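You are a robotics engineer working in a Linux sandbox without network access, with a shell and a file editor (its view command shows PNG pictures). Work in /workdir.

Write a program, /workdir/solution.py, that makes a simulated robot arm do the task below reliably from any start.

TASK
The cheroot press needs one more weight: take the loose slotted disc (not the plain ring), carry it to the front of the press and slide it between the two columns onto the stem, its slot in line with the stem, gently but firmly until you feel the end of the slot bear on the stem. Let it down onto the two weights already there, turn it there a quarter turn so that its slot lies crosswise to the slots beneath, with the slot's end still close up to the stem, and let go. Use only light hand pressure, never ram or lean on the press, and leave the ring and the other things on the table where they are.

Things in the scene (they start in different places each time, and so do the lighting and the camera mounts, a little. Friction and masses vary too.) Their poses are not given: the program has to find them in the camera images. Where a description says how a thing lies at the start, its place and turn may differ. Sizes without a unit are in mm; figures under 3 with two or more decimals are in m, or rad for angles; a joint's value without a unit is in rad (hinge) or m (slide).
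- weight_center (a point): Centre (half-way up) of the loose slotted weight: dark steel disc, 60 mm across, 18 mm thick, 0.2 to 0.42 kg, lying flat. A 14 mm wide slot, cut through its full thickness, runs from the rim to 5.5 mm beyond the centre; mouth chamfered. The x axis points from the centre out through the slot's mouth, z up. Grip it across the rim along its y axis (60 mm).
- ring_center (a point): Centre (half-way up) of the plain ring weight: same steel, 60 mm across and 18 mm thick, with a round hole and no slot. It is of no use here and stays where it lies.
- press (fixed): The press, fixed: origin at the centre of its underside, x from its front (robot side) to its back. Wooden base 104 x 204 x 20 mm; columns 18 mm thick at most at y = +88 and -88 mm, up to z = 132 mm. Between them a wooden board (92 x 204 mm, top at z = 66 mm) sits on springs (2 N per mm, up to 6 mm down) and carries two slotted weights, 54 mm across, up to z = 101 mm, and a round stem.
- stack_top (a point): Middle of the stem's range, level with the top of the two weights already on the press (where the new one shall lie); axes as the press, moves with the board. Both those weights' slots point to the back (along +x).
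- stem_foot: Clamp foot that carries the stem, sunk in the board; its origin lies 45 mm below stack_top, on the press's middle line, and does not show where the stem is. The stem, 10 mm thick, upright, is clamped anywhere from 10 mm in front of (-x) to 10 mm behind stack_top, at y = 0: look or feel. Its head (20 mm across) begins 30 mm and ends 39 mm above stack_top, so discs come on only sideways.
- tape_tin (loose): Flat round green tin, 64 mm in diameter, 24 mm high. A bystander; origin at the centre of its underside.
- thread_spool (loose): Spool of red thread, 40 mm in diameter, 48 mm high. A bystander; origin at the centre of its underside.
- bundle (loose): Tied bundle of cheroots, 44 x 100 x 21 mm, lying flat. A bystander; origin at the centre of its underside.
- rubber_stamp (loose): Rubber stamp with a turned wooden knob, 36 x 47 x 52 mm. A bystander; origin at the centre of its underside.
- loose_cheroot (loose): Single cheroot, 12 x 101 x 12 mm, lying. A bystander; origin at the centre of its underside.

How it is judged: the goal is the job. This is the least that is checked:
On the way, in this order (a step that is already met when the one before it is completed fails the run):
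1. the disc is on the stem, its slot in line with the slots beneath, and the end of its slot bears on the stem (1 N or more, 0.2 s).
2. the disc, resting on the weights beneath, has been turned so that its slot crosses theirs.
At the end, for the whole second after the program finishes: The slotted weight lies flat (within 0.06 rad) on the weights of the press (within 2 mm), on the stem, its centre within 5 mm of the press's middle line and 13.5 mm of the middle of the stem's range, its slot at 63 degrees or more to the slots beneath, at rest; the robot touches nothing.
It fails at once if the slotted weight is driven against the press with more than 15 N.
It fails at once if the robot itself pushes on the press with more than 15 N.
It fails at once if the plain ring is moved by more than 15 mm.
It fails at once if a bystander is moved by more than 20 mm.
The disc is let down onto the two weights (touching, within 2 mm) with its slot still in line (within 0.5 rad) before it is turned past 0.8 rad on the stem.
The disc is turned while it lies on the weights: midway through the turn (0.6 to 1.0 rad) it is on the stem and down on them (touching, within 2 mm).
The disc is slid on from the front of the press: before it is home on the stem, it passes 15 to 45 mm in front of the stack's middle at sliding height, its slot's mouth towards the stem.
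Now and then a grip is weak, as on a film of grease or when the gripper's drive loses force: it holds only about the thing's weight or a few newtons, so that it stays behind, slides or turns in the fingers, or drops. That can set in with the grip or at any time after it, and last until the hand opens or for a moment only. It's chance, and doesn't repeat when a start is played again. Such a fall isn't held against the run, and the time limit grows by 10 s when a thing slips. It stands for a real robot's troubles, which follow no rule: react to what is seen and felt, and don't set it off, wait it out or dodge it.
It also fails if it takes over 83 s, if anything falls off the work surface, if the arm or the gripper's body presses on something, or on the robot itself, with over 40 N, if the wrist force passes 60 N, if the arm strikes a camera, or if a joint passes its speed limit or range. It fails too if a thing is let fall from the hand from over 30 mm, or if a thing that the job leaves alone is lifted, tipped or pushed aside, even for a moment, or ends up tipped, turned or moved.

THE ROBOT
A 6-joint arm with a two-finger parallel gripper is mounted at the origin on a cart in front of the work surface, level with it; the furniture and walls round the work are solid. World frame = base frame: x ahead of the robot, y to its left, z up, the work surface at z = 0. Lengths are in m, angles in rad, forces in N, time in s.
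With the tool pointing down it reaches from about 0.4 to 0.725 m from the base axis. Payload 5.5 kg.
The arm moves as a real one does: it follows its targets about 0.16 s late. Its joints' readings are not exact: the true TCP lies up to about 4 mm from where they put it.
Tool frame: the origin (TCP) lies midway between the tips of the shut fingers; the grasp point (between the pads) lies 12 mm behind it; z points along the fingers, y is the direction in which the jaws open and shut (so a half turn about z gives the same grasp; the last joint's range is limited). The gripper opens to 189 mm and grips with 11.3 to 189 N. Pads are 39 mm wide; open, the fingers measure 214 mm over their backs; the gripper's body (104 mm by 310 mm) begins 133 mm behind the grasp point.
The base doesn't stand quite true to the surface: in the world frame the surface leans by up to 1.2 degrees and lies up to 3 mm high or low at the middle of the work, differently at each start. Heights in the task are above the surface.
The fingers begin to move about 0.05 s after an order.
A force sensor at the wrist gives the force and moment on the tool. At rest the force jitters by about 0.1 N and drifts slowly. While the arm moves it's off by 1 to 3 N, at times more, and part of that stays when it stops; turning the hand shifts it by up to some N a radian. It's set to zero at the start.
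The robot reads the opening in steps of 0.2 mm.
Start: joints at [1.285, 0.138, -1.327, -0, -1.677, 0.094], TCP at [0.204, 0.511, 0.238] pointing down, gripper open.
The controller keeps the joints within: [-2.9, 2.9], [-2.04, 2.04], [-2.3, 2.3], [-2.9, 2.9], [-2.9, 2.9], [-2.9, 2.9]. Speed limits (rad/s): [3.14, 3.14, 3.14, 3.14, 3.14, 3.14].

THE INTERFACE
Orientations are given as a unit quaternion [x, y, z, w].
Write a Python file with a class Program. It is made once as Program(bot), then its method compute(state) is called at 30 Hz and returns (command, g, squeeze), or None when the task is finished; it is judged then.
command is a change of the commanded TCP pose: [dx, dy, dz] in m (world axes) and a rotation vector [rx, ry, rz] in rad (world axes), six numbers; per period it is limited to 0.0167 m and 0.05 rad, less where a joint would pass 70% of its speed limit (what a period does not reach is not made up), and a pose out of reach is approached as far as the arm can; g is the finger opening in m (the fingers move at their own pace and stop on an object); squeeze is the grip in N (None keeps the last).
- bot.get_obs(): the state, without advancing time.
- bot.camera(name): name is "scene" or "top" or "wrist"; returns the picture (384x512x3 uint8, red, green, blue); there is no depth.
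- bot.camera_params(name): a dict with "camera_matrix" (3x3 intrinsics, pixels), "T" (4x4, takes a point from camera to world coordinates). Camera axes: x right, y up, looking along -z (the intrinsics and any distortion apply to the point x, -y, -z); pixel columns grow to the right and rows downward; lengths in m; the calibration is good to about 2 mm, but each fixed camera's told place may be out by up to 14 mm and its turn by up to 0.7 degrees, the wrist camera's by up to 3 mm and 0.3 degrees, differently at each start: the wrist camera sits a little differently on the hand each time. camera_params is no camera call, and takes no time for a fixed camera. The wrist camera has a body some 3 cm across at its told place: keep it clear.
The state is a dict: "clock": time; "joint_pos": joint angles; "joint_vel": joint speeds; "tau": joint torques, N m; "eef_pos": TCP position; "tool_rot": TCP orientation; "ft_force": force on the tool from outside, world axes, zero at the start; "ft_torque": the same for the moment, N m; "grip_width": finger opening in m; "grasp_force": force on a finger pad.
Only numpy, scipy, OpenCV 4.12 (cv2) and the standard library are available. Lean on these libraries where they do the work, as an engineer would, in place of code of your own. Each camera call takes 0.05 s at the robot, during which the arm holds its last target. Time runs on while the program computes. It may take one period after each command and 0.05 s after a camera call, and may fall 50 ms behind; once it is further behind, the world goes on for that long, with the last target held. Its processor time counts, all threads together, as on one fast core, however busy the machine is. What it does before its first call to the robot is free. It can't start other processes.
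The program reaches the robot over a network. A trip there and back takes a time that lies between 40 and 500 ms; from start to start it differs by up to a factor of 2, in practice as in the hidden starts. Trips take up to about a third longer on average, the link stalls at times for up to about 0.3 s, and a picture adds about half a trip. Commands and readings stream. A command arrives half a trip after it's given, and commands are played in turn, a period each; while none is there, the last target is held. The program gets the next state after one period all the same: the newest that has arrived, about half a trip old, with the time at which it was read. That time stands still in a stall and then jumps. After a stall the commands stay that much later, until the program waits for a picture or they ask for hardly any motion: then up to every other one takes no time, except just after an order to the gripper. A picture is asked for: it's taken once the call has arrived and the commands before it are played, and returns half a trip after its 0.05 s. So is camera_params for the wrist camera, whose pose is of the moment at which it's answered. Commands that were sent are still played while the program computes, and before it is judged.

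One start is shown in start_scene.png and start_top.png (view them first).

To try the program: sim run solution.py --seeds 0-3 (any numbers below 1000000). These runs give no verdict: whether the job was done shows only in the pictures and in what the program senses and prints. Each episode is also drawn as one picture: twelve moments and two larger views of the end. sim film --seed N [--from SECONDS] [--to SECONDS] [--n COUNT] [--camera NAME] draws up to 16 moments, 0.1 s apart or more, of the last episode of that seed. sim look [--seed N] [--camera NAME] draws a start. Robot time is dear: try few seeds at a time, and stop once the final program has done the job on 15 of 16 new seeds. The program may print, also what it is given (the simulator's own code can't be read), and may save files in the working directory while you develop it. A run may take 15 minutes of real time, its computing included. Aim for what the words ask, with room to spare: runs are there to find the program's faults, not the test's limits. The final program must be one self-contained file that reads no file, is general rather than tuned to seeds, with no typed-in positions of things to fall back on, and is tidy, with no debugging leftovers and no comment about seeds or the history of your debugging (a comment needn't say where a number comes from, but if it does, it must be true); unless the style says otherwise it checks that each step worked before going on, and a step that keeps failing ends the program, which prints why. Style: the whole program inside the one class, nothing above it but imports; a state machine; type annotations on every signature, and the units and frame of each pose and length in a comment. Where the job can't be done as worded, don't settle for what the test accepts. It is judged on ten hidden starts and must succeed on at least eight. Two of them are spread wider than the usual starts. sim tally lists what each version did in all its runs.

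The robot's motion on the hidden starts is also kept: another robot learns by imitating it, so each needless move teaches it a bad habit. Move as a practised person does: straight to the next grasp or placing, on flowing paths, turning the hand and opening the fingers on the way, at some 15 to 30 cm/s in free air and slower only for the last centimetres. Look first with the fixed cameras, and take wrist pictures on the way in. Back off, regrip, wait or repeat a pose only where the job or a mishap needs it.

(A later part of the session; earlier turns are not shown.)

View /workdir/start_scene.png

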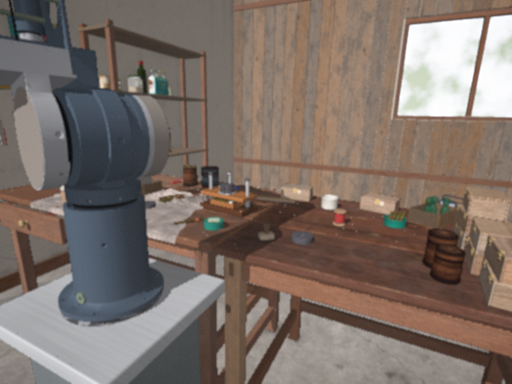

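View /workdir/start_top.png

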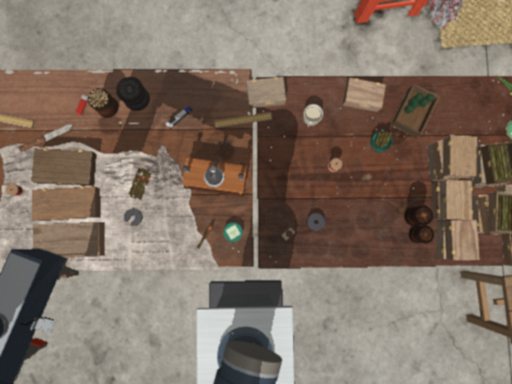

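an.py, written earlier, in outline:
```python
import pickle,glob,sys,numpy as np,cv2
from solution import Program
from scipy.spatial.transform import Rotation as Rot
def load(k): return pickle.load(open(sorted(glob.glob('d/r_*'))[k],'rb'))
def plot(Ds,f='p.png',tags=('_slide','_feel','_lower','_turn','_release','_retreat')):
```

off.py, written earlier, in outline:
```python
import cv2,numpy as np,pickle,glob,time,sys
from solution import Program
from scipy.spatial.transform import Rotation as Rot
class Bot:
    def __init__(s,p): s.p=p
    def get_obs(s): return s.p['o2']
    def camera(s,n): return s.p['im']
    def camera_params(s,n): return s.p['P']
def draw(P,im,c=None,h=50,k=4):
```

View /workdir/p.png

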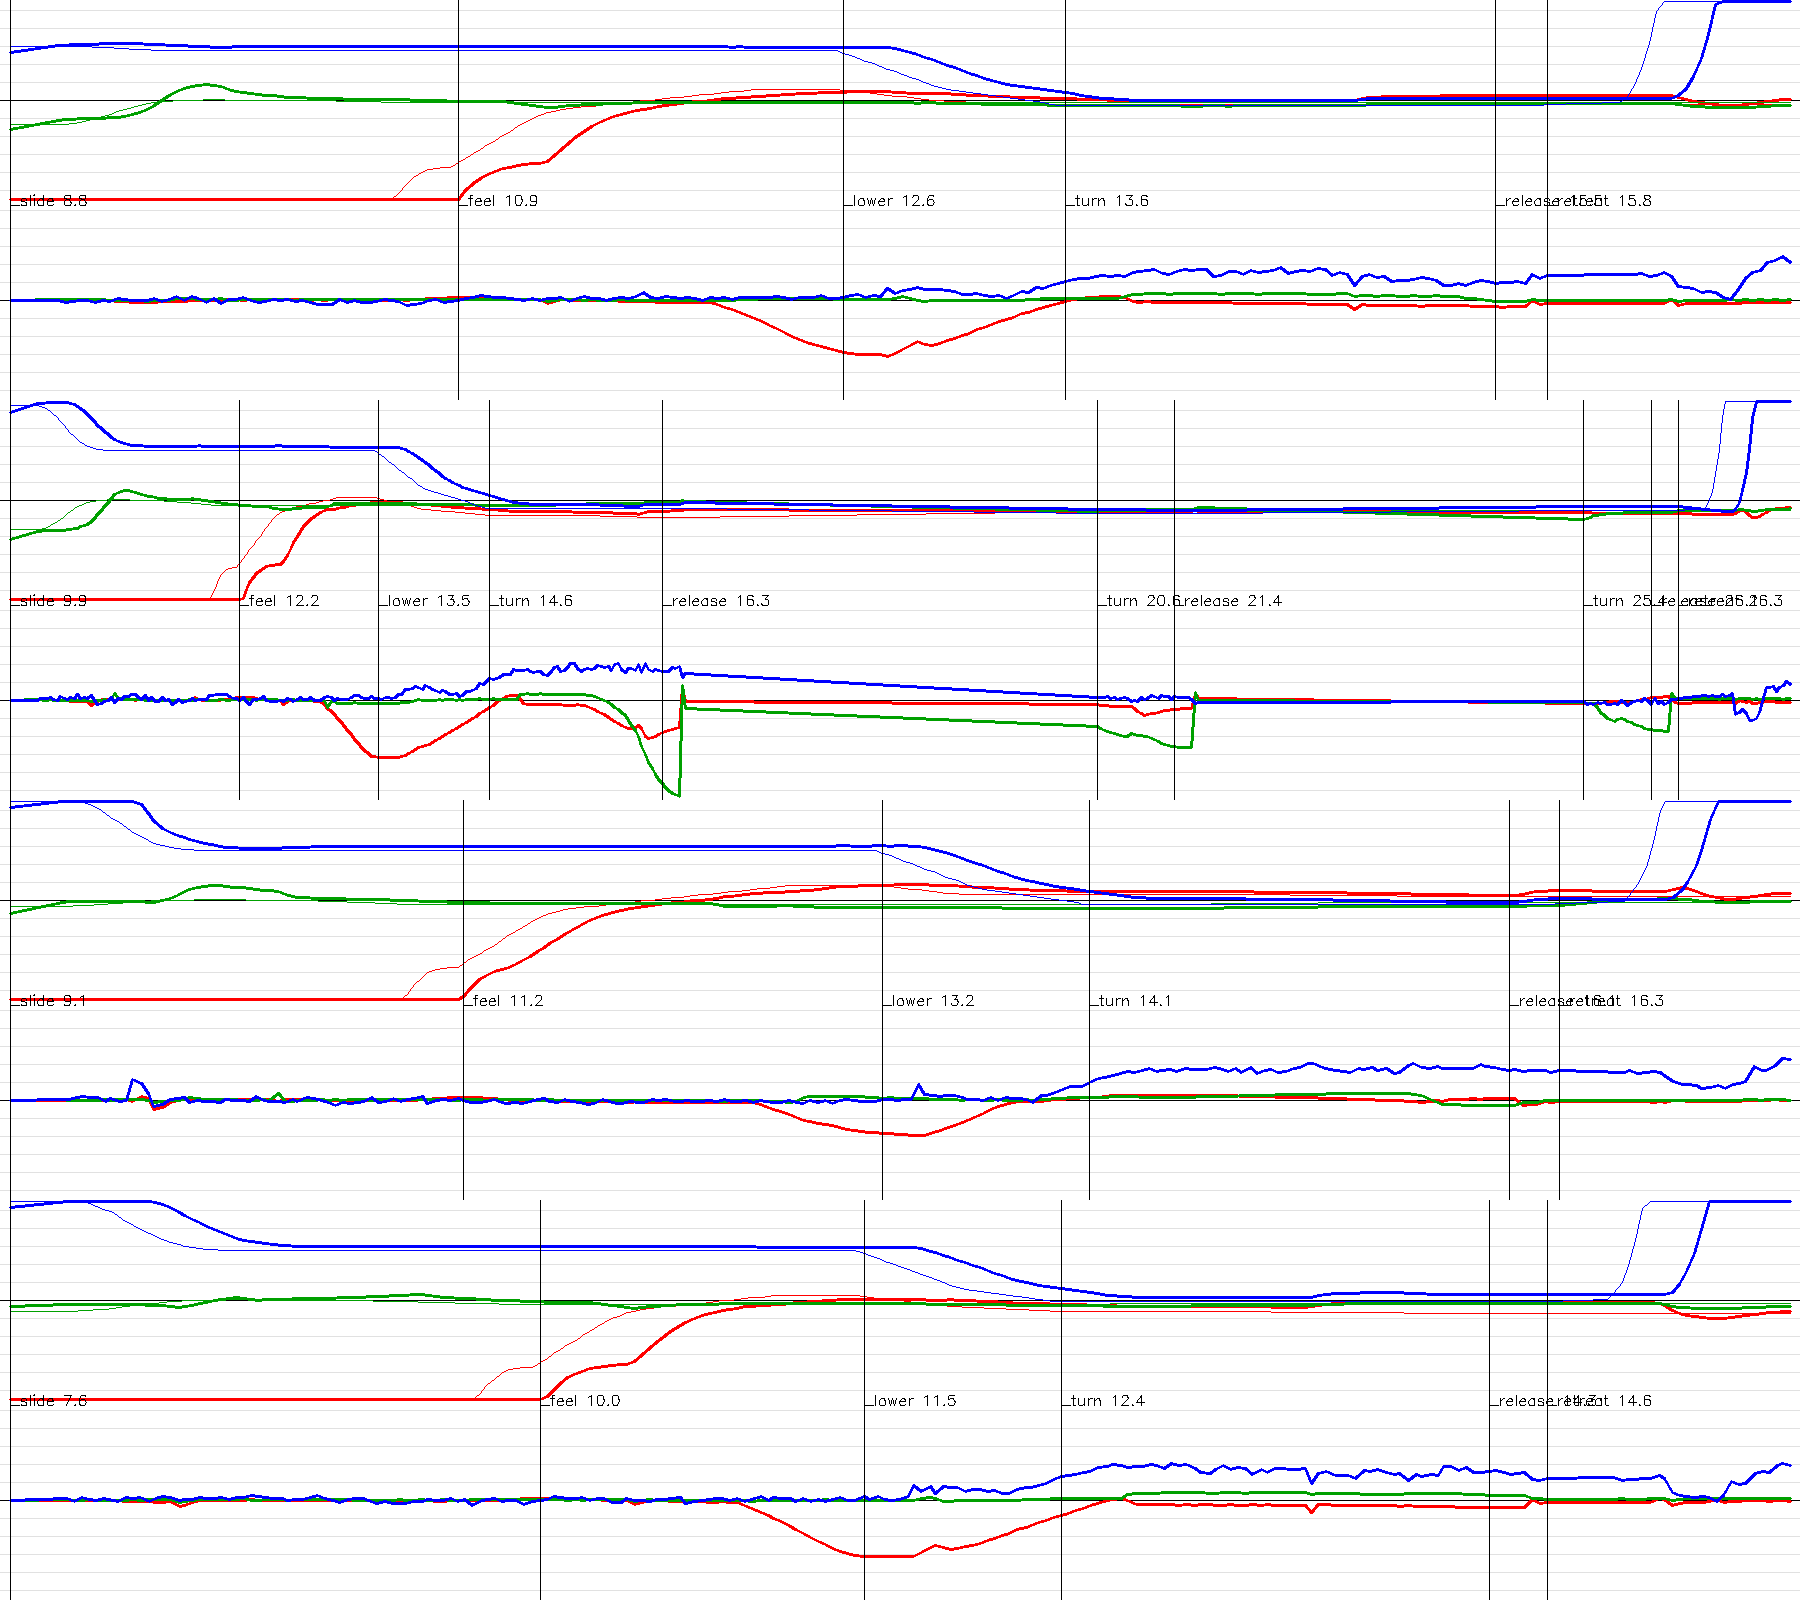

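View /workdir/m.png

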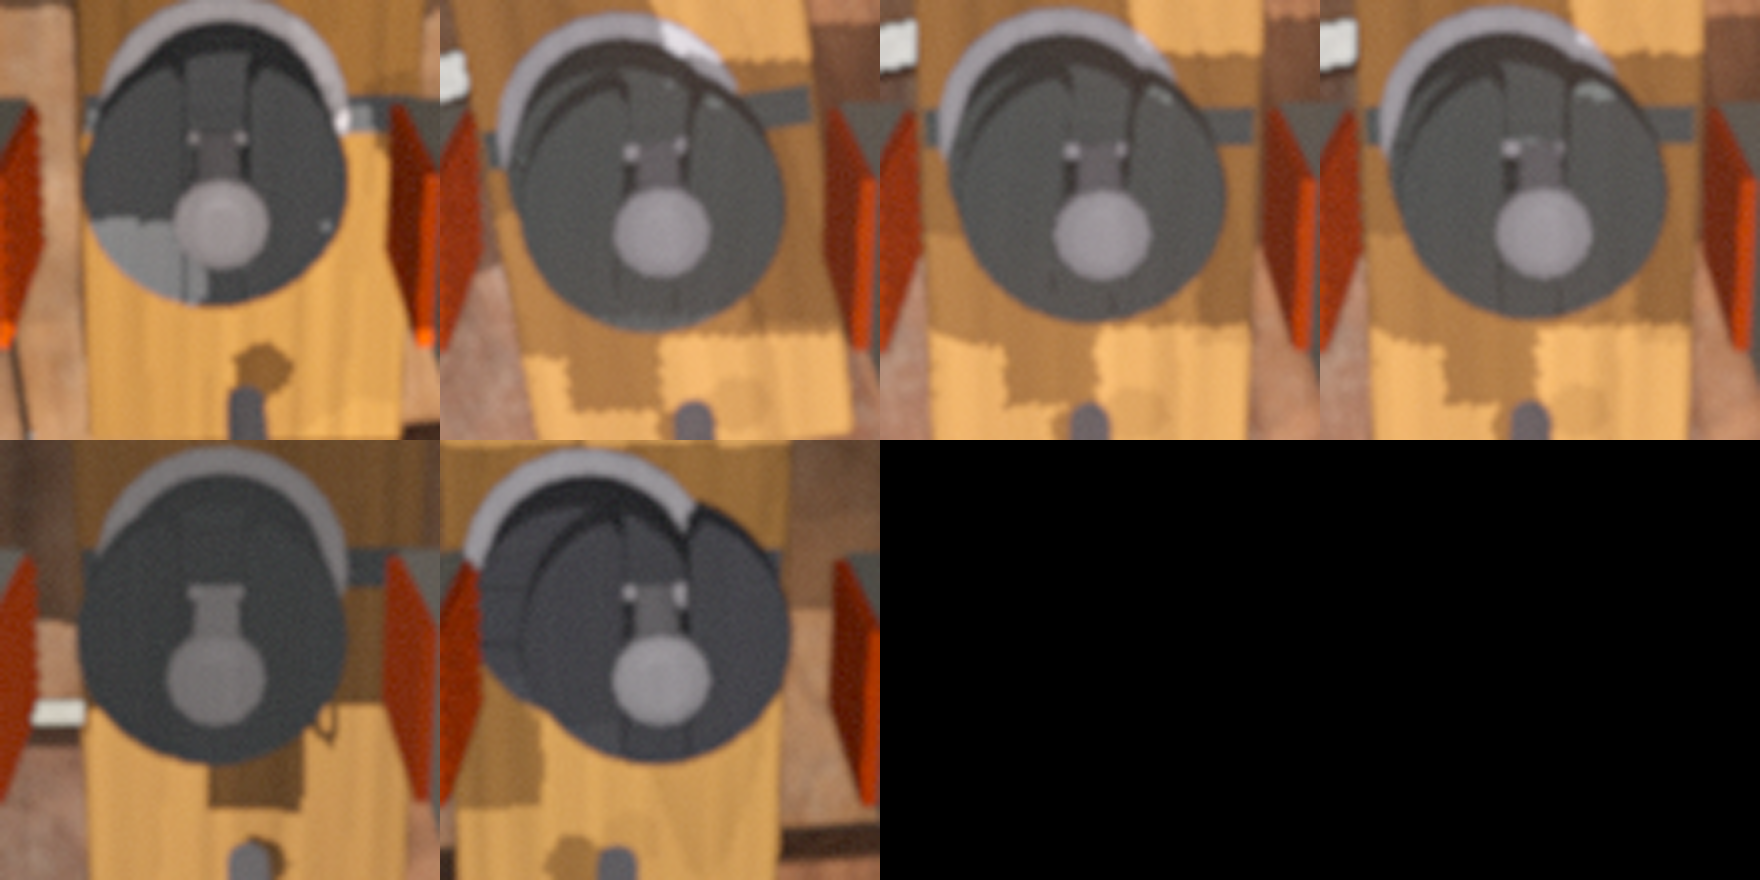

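```bash
cd /workdir; cat > a2.py <<'E'
from an import *
np.set_printoptions(precision=2,suppress=True,linewidth=200)
for k in range(-7,0):
    D=load(k);L=D['log']
    for p in D['pics']:
        if p['tag']=='_aim':
            t=p['obs']['clock'];i=max(j for j,l in enumerate(L) if l[0]['clock']<t-.02);tg=L[i-1][1]
            for o in [l[0] for l in L[i-6:i+1:2]]+[p['obs']]+[l[0] for l in L[i+2:i+6:2]]:
                print('  *' if o is p['obs'] else '   ','%.3f'%o['clock'],(o['eef_pos']-tg[:3,3])*1e3,(Rot.from_quat(o['tool_rot'])*Rot.from_matrix(tg[:3,:3]).inv()).as_rotvec()*1e3,o['joint_vel']*1e3)
            print()
E
python3 a2.py
```

```text
    8.783 [-3.08 -0.21 -3.64] [-1.13  4.09  9.12] [-11.01   4.41  43.26   1.15 -16.29  89.73]
    8.842 [-2.21 -0.19 -2.63] [-0.75  2.84  4.83] [ -3.77   0.58  34.97  -0.91 -12.7   46.92]
    8.908 [-1.44 -0.06 -1.68] [-0.38  1.62  2.44] [  0.17   1.86  27.11  -1.   -10.81  22.16]
    8.983 [-0.86  0.09 -0.93] [-0.08  0.69  1.25] [-0.41  2.08 16.88  0.84 -6.1  10.97]
  * 9.233 [-0.11  0.26  0.1 ] [ 0.27 -0.48  0.22] [-0.45  0.95  4.27  0.17 -3.31  0.84]
    9.300 [-0.05  0.27  0.2 ] [ 0.3  -0.57  0.15] [-0.88  0.91  3.33  0.89  0.27  1.61]
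    9.358 [-0.01  0.27  0.26] [ 0.32 -0.62  0.09] [-0.22  1.73  2.63  0.61  0.14  1.15]

    6.775 [2.03 3.88 1.39] [ 0.49 -3.23  8.07] [-68.6  -11.14 -21.67   0.48  -1.5   12.02]
    6.842 [1.41 2.26 1.08] [ 0.41 -2.49  4.18] [-32.91  -7.92 -14.56   0.21  -2.05   6.32]
    6.908 [0.99 1.46 0.87] [ 0.35 -1.98  2.32] [-16.32  -3.69  -9.42   0.51  -0.81   2.76]
    6.975 [0.7  1.05 0.71] [ 0.31 -1.6   1.39] [-9.78 -3.69 -6.32 -0.53 -0.19  1.8 ]
  * 7.183 [0.27 0.54 0.5 ] [ 0.24 -1.03  0.34] [-4.05 -0.64 -2.63  0.41 -2.65  0.05]
    7.250 [0.21 0.47 0.47] [ 0.23 -0.95  0.2 ] [-0.49 -0.02 -0.73 -0.77  0.03 -1.74]
    7.317 [0.17 0.41 0.45] [ 0.23 -0.89  0.09] [-4.32 -1.36 -1.52 -0.99  0.41  1.82]

    8.125 [-2.63 -6.11 -0.53] [ -0.77   0.4  -17.38] [100.12  40.43  54.66   0.78  -7.78 -72.67]
    8.183 [-1.61 -3.59 -0.26] [-0.78  0.09 -9.75] [ 58.58  23.82  34.49   0.17  -7.38 -37.61]
    8.258 [-0.89 -1.95 -0.01] [-0.77 -0.17 -4.84] [ 25.82  11.89  18.11   2.24  -3.25 -18.78]
    8.325 [-0.53 -1.24  0.14] [-0.77 -0.33 -2.76] [14.42  5.89 11.36 -0.75 -1.91 -9.2 ]
  * 8.517 [-0.08 -0.46  0.35] [-0.77 -0.62 -0.7 ] [ 4.07  0.96  0.11 -1.43 -0.93 -1.17]
    8.575 [-0.02 -0.35  0.37] [-0.76 -0.66 -0.46] [ 1.75 -0.26  2.83  0.5  -1.79  0.99]
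    8.650 [ 0.03 -0.26  0.4 ] [-0.76 -0.69 -0.26] [ 2.44  0.88  1.34  2.36 -0.32 -0.75]

    8.642 [-2.77 -3.21 -2.85] [-0.07  3.7   1.26] [ 34.98  23.4   56.48  -0.58 -14.02  76.33]
    8.708 [-1.85 -1.88 -1.89] [ 0.32  2.45 -0.47] [ 19.23  12.72  37.92  -0.45 -10.63  36.03]
    8.775 [-1.22 -1.02 -1.16] [ 0.62  1.47 -1.01] [16.79  5.23 24.53 -1.09 -7.08 18.33]
    8.842 [-0.82 -0.44 -0.66] [ 0.83  0.81 -1.01] [10.37  3.12 15.96  1.29 -4.22  7.65]
  * 9.025 [-0.34  0.41  0.01] [ 1.1  -0.01 -0.49] [ 6.22  1.58  3.63 -1.15 -1.73  3.51]
    9.092 [-0.27  0.56  0.11] [ 1.14 -0.12 -0.34] [ 3.3   0.12  5.18  0.56 -0.69  2.  ]
    9.158 [-0.22  0.66  0.18] [ 1.16 -0.21 -0.25] [ 1.69  0.44  2.13  0.98 -2.07  3.17]

    9.683 [-2.84 -2.63 -3.16] [ -0.79   3.43 -12.26] [ 32.1    4.67  39.08   0.66 -12.32 -75.7 ]
    9.750 [-2.   -1.81 -2.11] [-0.76  2.3  -6.98] [ 18.77   1.82  27.57   0.73 -12.48 -37.18]
    9.817 [-1.33 -1.27 -1.32] [-0.74  1.33 -4.15] [ 15.27   1.08  22.93  -0.36  -7.73 -18.69]
    9.883 [-0.83 -0.88 -0.74] [-0.72  0.57 -2.53] [ 9.99  1.43 16.45  0.23 -4.69 -7.74]
  * 10.117 [-0.08 -0.22  0.15] [-0.7  -0.51 -0.4 ] [ 3.24  1.21  4.84  0.06 -2.   -2.8 ]
    10.183 [-0.01 -0.15  0.25] [-0.7  -0.61 -0.2 ] [-0.05  1.    0.24  0.63 -1.45 -1.76]
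    10.250 [ 0.04 -0.11  0.31] [-0.69 -0.67 -0.08] [ 1.7   0.99  1.72  1.93 -0.28  0.31]

    8.942 [  1.74 -14.39  -1.09] [ 1.23 -0.63 23.56] [322.24   1.34  -0.83   0.9   -0.49 524.19]
    9.017 [ 1.28 -6.27 -1.09] [ 1.24 -0.59 11.62] [184.91  -0.13   1.9   -0.39  -1.7  305.27]
    9.075 [ 1.03 -2.74 -1.09] [ 1.24 -0.58  6.27] [ 99.63  -1.29   0.6   -0.18  -0.76 172.54]
    9.142 [ 0.47 -0.81 -1.09] [1.06 0.28 2.89] [ 45.53  -0.22  -0.57   0.06 -15.2   80.98]
  * 9.342 [-0.15  0.4  -0.57] [ 0.97  0.63 -0.3 ] [ 3.5  -9.82  0.91  1.11 -4.09  6.95]
    9.417 [-0.18  0.47 -0.34] [ 1.04  0.35 -0.5 ] [-0.26 -4.95  0.47  0.13 -2.2   3.36]
    9.483 [-0.2   0.51 -0.18] [ 1.07  0.16 -0.52] [ 1.89 -5.25 -0.94  1.   -0.93  1.31]

    7.425 [-3.03  0.4  -3.42] [-0.19  4.02  7.3 ] [-14.77   4.81  36.79  -0.98 -16.58  76.42]
    7.492 [-2.12  0.39 -2.35] [0.22 2.7  3.18] [-5.89  1.01 34.05 -2.66 -9.1  35.69]
    7.558 [-1.43  0.49 -1.51] [0.55 1.62 1.34] [-3.03  2.   25.21 -1.67 -7.19 16.7 ]
    7.625 [-0.96  0.59 -0.91] [0.78 0.88 0.55] [-2.15  1.1  14.6  -0.13 -4.8   8.94]
  * 7.850 [-0.29  0.73  0.01] [ 1.09 -0.13 -0.09] [-0.72  0.34  5.49  1.38 -2.09  0.21]
    7.917 [-0.22  0.75  0.11] [ 1.13 -0.24 -0.13] [-2.08 -1.78  2.3  -0.22 -0.15 -1.28]
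    7.983 [-0.17  0.74  0.18] [ 1.15 -0.3  -0.16] [-1.75  1.23  2.97 -0.6  -1.69 -0.54]
```

```bash
cd /workdir; cat > a3.py <<'E'
from an import *
from off import draw,sheet
np.set_printoptions(precision=2,suppress=True,linewidth=200)
class B:
    def get_obs(s): return load(-1)['log'][0][0]
P=Program(B());ims=[]
for k in range(-7,0):
    D=load(k);L=D['log']
    for p in D['pics']:
        v=P.View(p['im'].astype(np.float32),p['K'],p['T']);P.obs=p['obs']
        if p['tag']=='_aim':
            P.press=p['press'];P._measure_press(v);ims.append(draw(P,p['im'],h=25));R=P.press[:3,:3]
            print(k,'stem in press',(P.stem-P.press[:3,3])@R*1e3,'cam',(p['T'][:3,3]-P.stem)@R*1e3,P.dbg5)
            d,a,b=P._fit_disc(v,P._tcp()@p['held'],(.004,.004,.06,.1));ims.append(draw(P,p['im']));h=np.linalg.inv(P._tcp())@d;print('   held',p['held'][:3,3]*1e3,h[:3,3]*1e3,d[:2,2])
            F=[l for l in L if l[2]=='_feel'];f=[l for l in F if l[4]@R[:,0]<-1.2][0];o=f[0]
            print('   first touch',(o['eef_pos']+Rot.from_quat(o['tool_rot']).apply(h[:3,3])-P._home())@R*1e3)
        if p['tag']=='_release':
            rim,t=P._circle(.01,np.arange(32)*np.pi/16)
            hd,f=P._fit(v,P.ANY_COLOUR,P._pose(P.stem+[0,0,.0325],0),lambda _:(rim,t),[.003,.003]+[1e-4]*4,(5,3,2));print('   head again',(hd[:3,3]-P.stem)@R*1e3,f.mean())
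sheet(ims,5)
E
python3 a3.py
```

View /workdir/m.png

```text
-7 stem in press [-2.7   0.58 -0.  ] cam [  4.14  -6.4  264.85] [0.99, 0.24]
   held [ 0.27  0.   -2.92] [-0.33  0.03 -1.48] [-0.03  0.02]
   first touch [-0.81  0.28 11.96]
   head again [ 1.2  -3.79 32.5 ] 0.90625
-6 stem in press [ 2.28 -1.33 -0.  ] cam [  1.08  -4.38 263.62] [-0.13, 0.98, 0.24]
   held [-0.31  0.   -2.84] [ 0.08 -0.09 -1.99] [0.03 0.  ]
   first touch [-0.32 -0.12 12.01]
   head again [ 1.56 -2.83 32.5 ] 1.0
-5 stem in press [ 7.3  -1.02  0.  ] cam [ -3.71  -0.28 260.47] [0.21, 0.45, 0.02]
   held [-0.08  0.   -2.9 ] [-0.35  0.09 -1.2 ] [0.02 0.  ]
   first touch [-0.28  0.27 12.21]
   head again [ 1.28 -3.12 32.5 ] 0.9375
-4 stem in press [-8.38 -1.76 -0.  ] cam [  8.37  -3.2  259.66] [-0.16, 0.93, 0.09]
   held [-0.23  0.    0.07] [0.01 0.01 0.8 ] [ 0.06 -0.02]
   first touch [-0.27 -0.24 14.89]
   head again [ 1.55 -3.52 32.5 ] 0.96875
-3 stem in press [ 3.36  1.15 -0.  ] cam [ -0.97  -4.26 264.35] [0.26, 0.73, 0.1]
   held [0.23 0.   0.17] [ 0.34  0.08 -0.51] [0.02 0.02]
   first touch [-1.55 -0.56 14.88]
   head again [ 0.41 -3.71 32.5 ] 1.0
   head again [ 0.91 -3.78 32.5 ] 1.0
   head again [ 0.89 -3.75 32.5 ] 1.0
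-2 stem in press [-8.97 -0.14 -0.  ] cam [  6.93  -0.21 261.16] [0.1, 0.5, 0.21]
   held [-0.28  0.    0.15] [ 0.25  0.02 -0.65] [0.03 0.02]
   first touch [ 0.37 -0.66 14.99]
   head again [ 1.72 -2.99 32.5 ] 0.9375
-1 stem in press [11.51 -0.07 -0.  ] cam [ -7.93   0.17 261.05] [-0.15, 0.71, 0.23]
   held [-0.01  0.    0.03] [ 0.16 -0.07  0.11] [0.03 0.  ]
   first touch [-1.12 -0.4  14.88]
   head again [ 0.81 -3.31 32.5 ] 1.0
```

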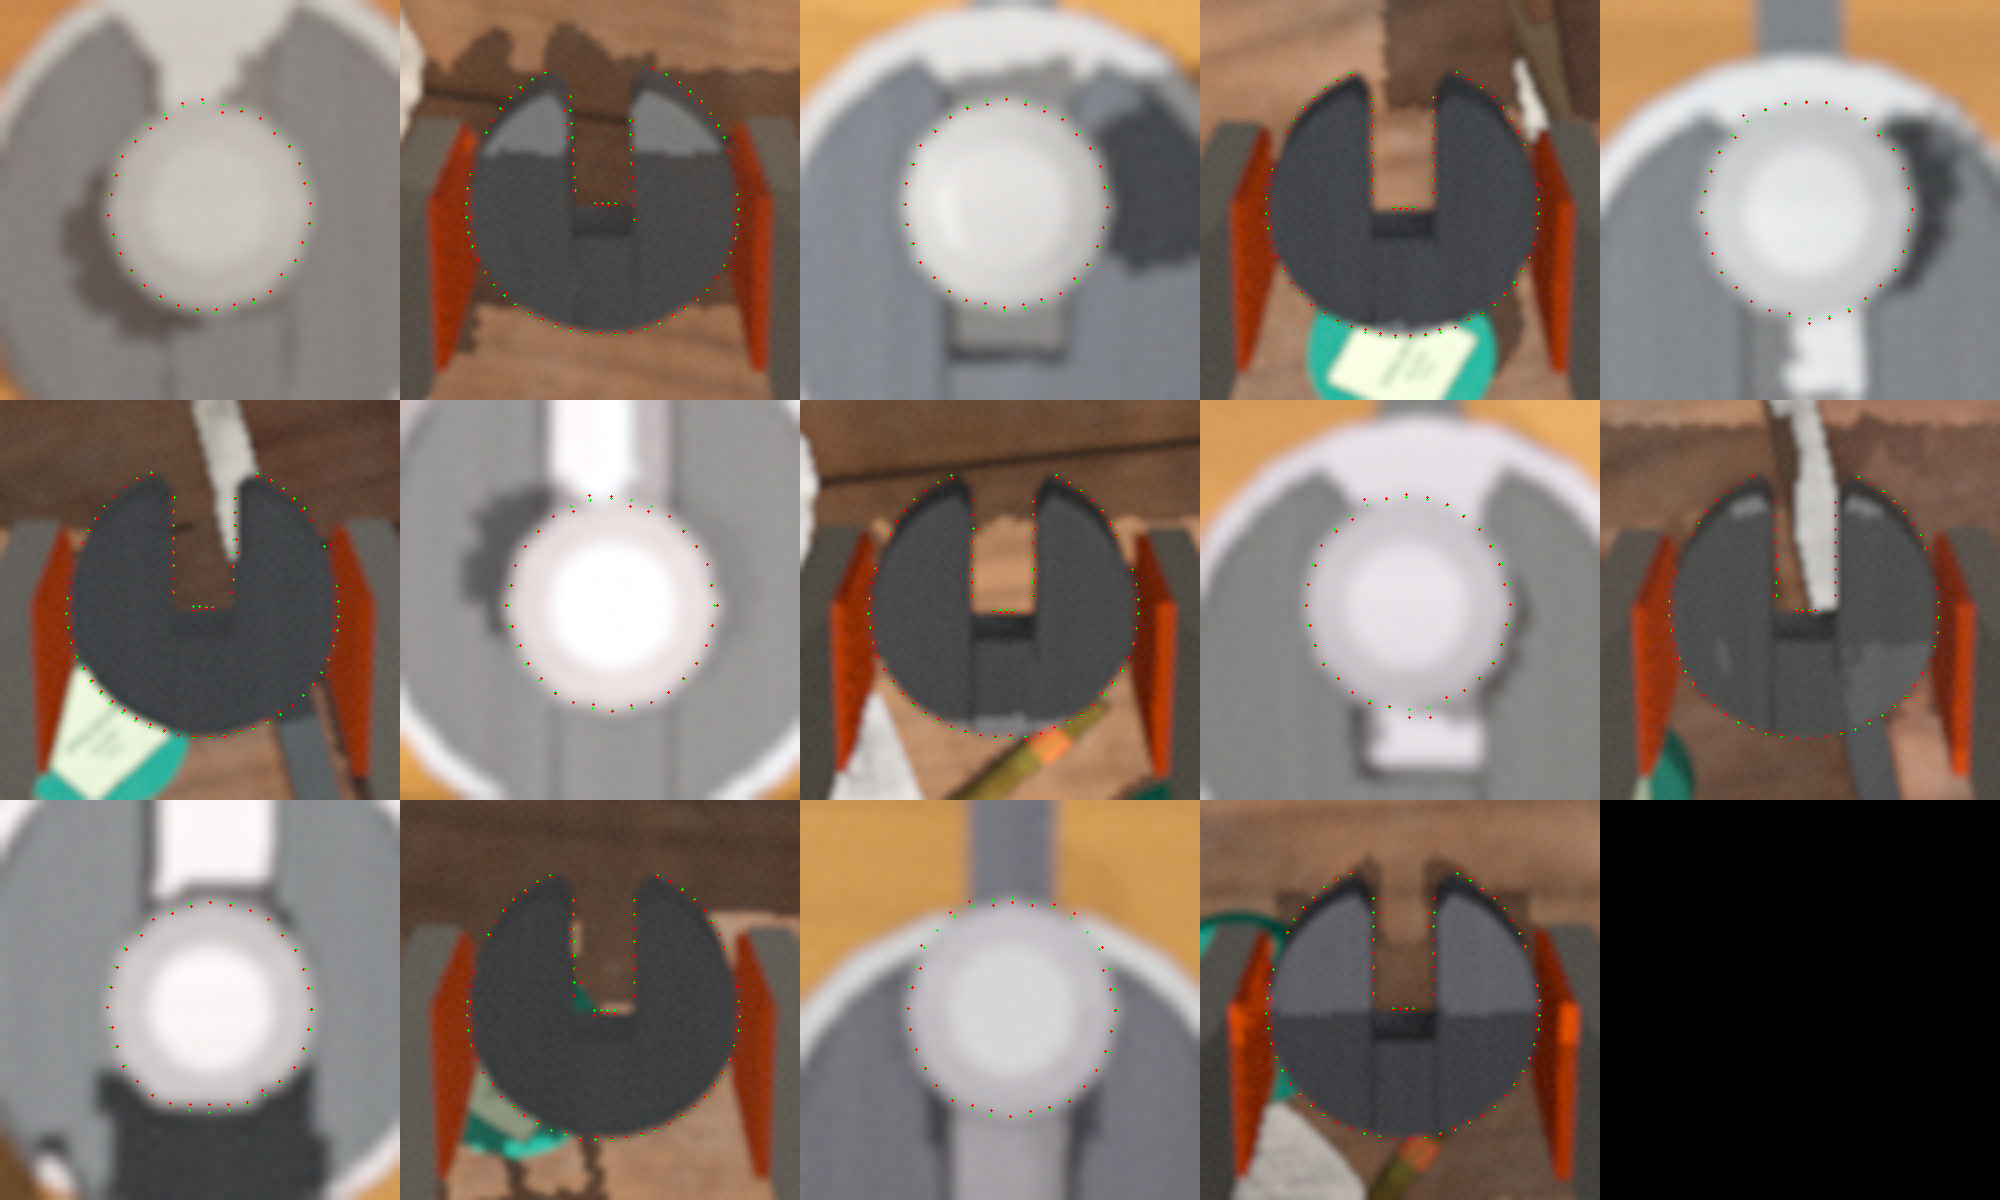

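```bash
cd /workdir; cat > ba.py <<'E'
from off import *
from scipy.optimize import least_squares
import itertools
sift=cv2.SIFT_create(contrastThreshold=.012)
for D in Ds:
    P=Program(Bot(D['pics'][1]));X0=np.linalg.inv(P._tcp())@D['pics'][1]['P']['T'];P._calibrate_wrist();K=P.lens
    V=[]
    for p in D['pics'][1:]:
        if p['tag'] in('touch','grip'):continue
        P.obs=p['o2'];m=np.full((384,512),255,np.uint8);m[275:]=0;m[185:,140:360]=0
        if p['tag']=='start':m[195:]=0
        k,d=sift.detectAndCompute(cv2.cvtColor(p['im'],cv2.COLOR_RGB2GRAY),m);V.append((P._tcp(),np.array([a.pt for a in k])-.25,d))
    def rays(x,H,uv):
        E=np.eye(4);E[:3,3]=x[:3]*1e-3;E[:3,:3]=Rot.from_rotvec(x[3:6]*1e-3).as_matrix();T=H@P.mount@E
        n=(uv-K[:2,2]-x[7:9])/(K[0,0]*(1+x[6]/100));n=n*(1-x[9]/100*(n**2).sum(1,keepdims=True))
        d=np.c_[n[:,0],-n[:,1],-np.ones(len(n))]@T[:3,:3].T;return T[:3,3],d/np.linalg.norm(d,axis=1)[:,None]
    def err(x,i,j,a,b):
        o1,d1=rays(x,V[i][0],a);o2,d2=rays(x,V[j][0],b);t=(o2-o1)/np.linalg.norm(o2-o1);n=np.cross(t,d1);n/=np.linalg.norm(n,axis=1)[:,None];return (n*d2).sum(1)*283
    M=[]
    for i,j in itertools.combinations(range(len(V)),2):
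        if np.linalg.norm(V[i][0]-V[j][0])<.04:continue
        m=[a for a,b in cv2.BFMatcher().knnMatch(V[i][2],V[j][2],k=2) if a.distance<.7*b.distance]
        if len(m)<10:continue
        a=V[i][1][[q.queryIdx for q in m]];b=V[j][1][[q.trainIdx for q in m]];ok=np.abs(err(np.zeros(10),i,j,a,b))<6
        if ok.sum()>8:M.append((i,j,a[ok],b[ok]))
    for sig in([1,1,1,3,3,3,1e-3,1e-3,1e-3,1e-3],[1,1,1,3,3,3,5,1e-3,1e-3,1e-3],[1,1,1,3,3,3,5,1e-3,1e-3,10],[1,1,1,3,3,3,5,5,5,10]):
        f=least_squares(lambda x:np.r_[np.arcsinh(np.concatenate([err(x,*m) for m in M])/.3)*.3,x/sig],np.zeros(10))
        e=np.concatenate([err(f.x,*m) for m in M]);print(len(M),len(e),f.x.round(2),np.median(np.abs(e)).round(3),round(f.cost,1))
E
python3 ba.py
```

```text
29 6462 [ 1.09  0.82  0.07  1.81  3.38  2.09  0.   -0.   -0.   -0.  ] 0.199 242.0
29 6462 [0.72 0.96 0.19 4.7  2.71 2.54 1.93 0.   0.   0.  ] 0.176 205.8
29 6462 [0.73 1.01 0.2  4.73 2.71 2.57 1.95 0.   0.   0.1 ] 0.176 205.7
29 6462 [ 0.87  1.23  0.27  0.66  3.54  2.32  2.41 -0.26  1.56  0.19] 0.175 201.8
32 5118 [-0.76  1.19  0.19  0.59 -1.98  2.64  0.   -0.    0.    0.  ] 0.215 225.5
32 5118 [-1.05  0.94  0.12  2.21 -2.47  3.07  1.03 -0.    0.   -0.  ] 0.205 212.5
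32 5118 [-1.03  0.87  0.1   2.28 -2.42  3.06  1.08 -0.    0.   -0.09] 0.205 212.2
32 5118 [-1.05  0.93  0.12 -1.24 -3.12  3.07  1.44  0.16  1.46 -0.05] 0.209 208.0
```

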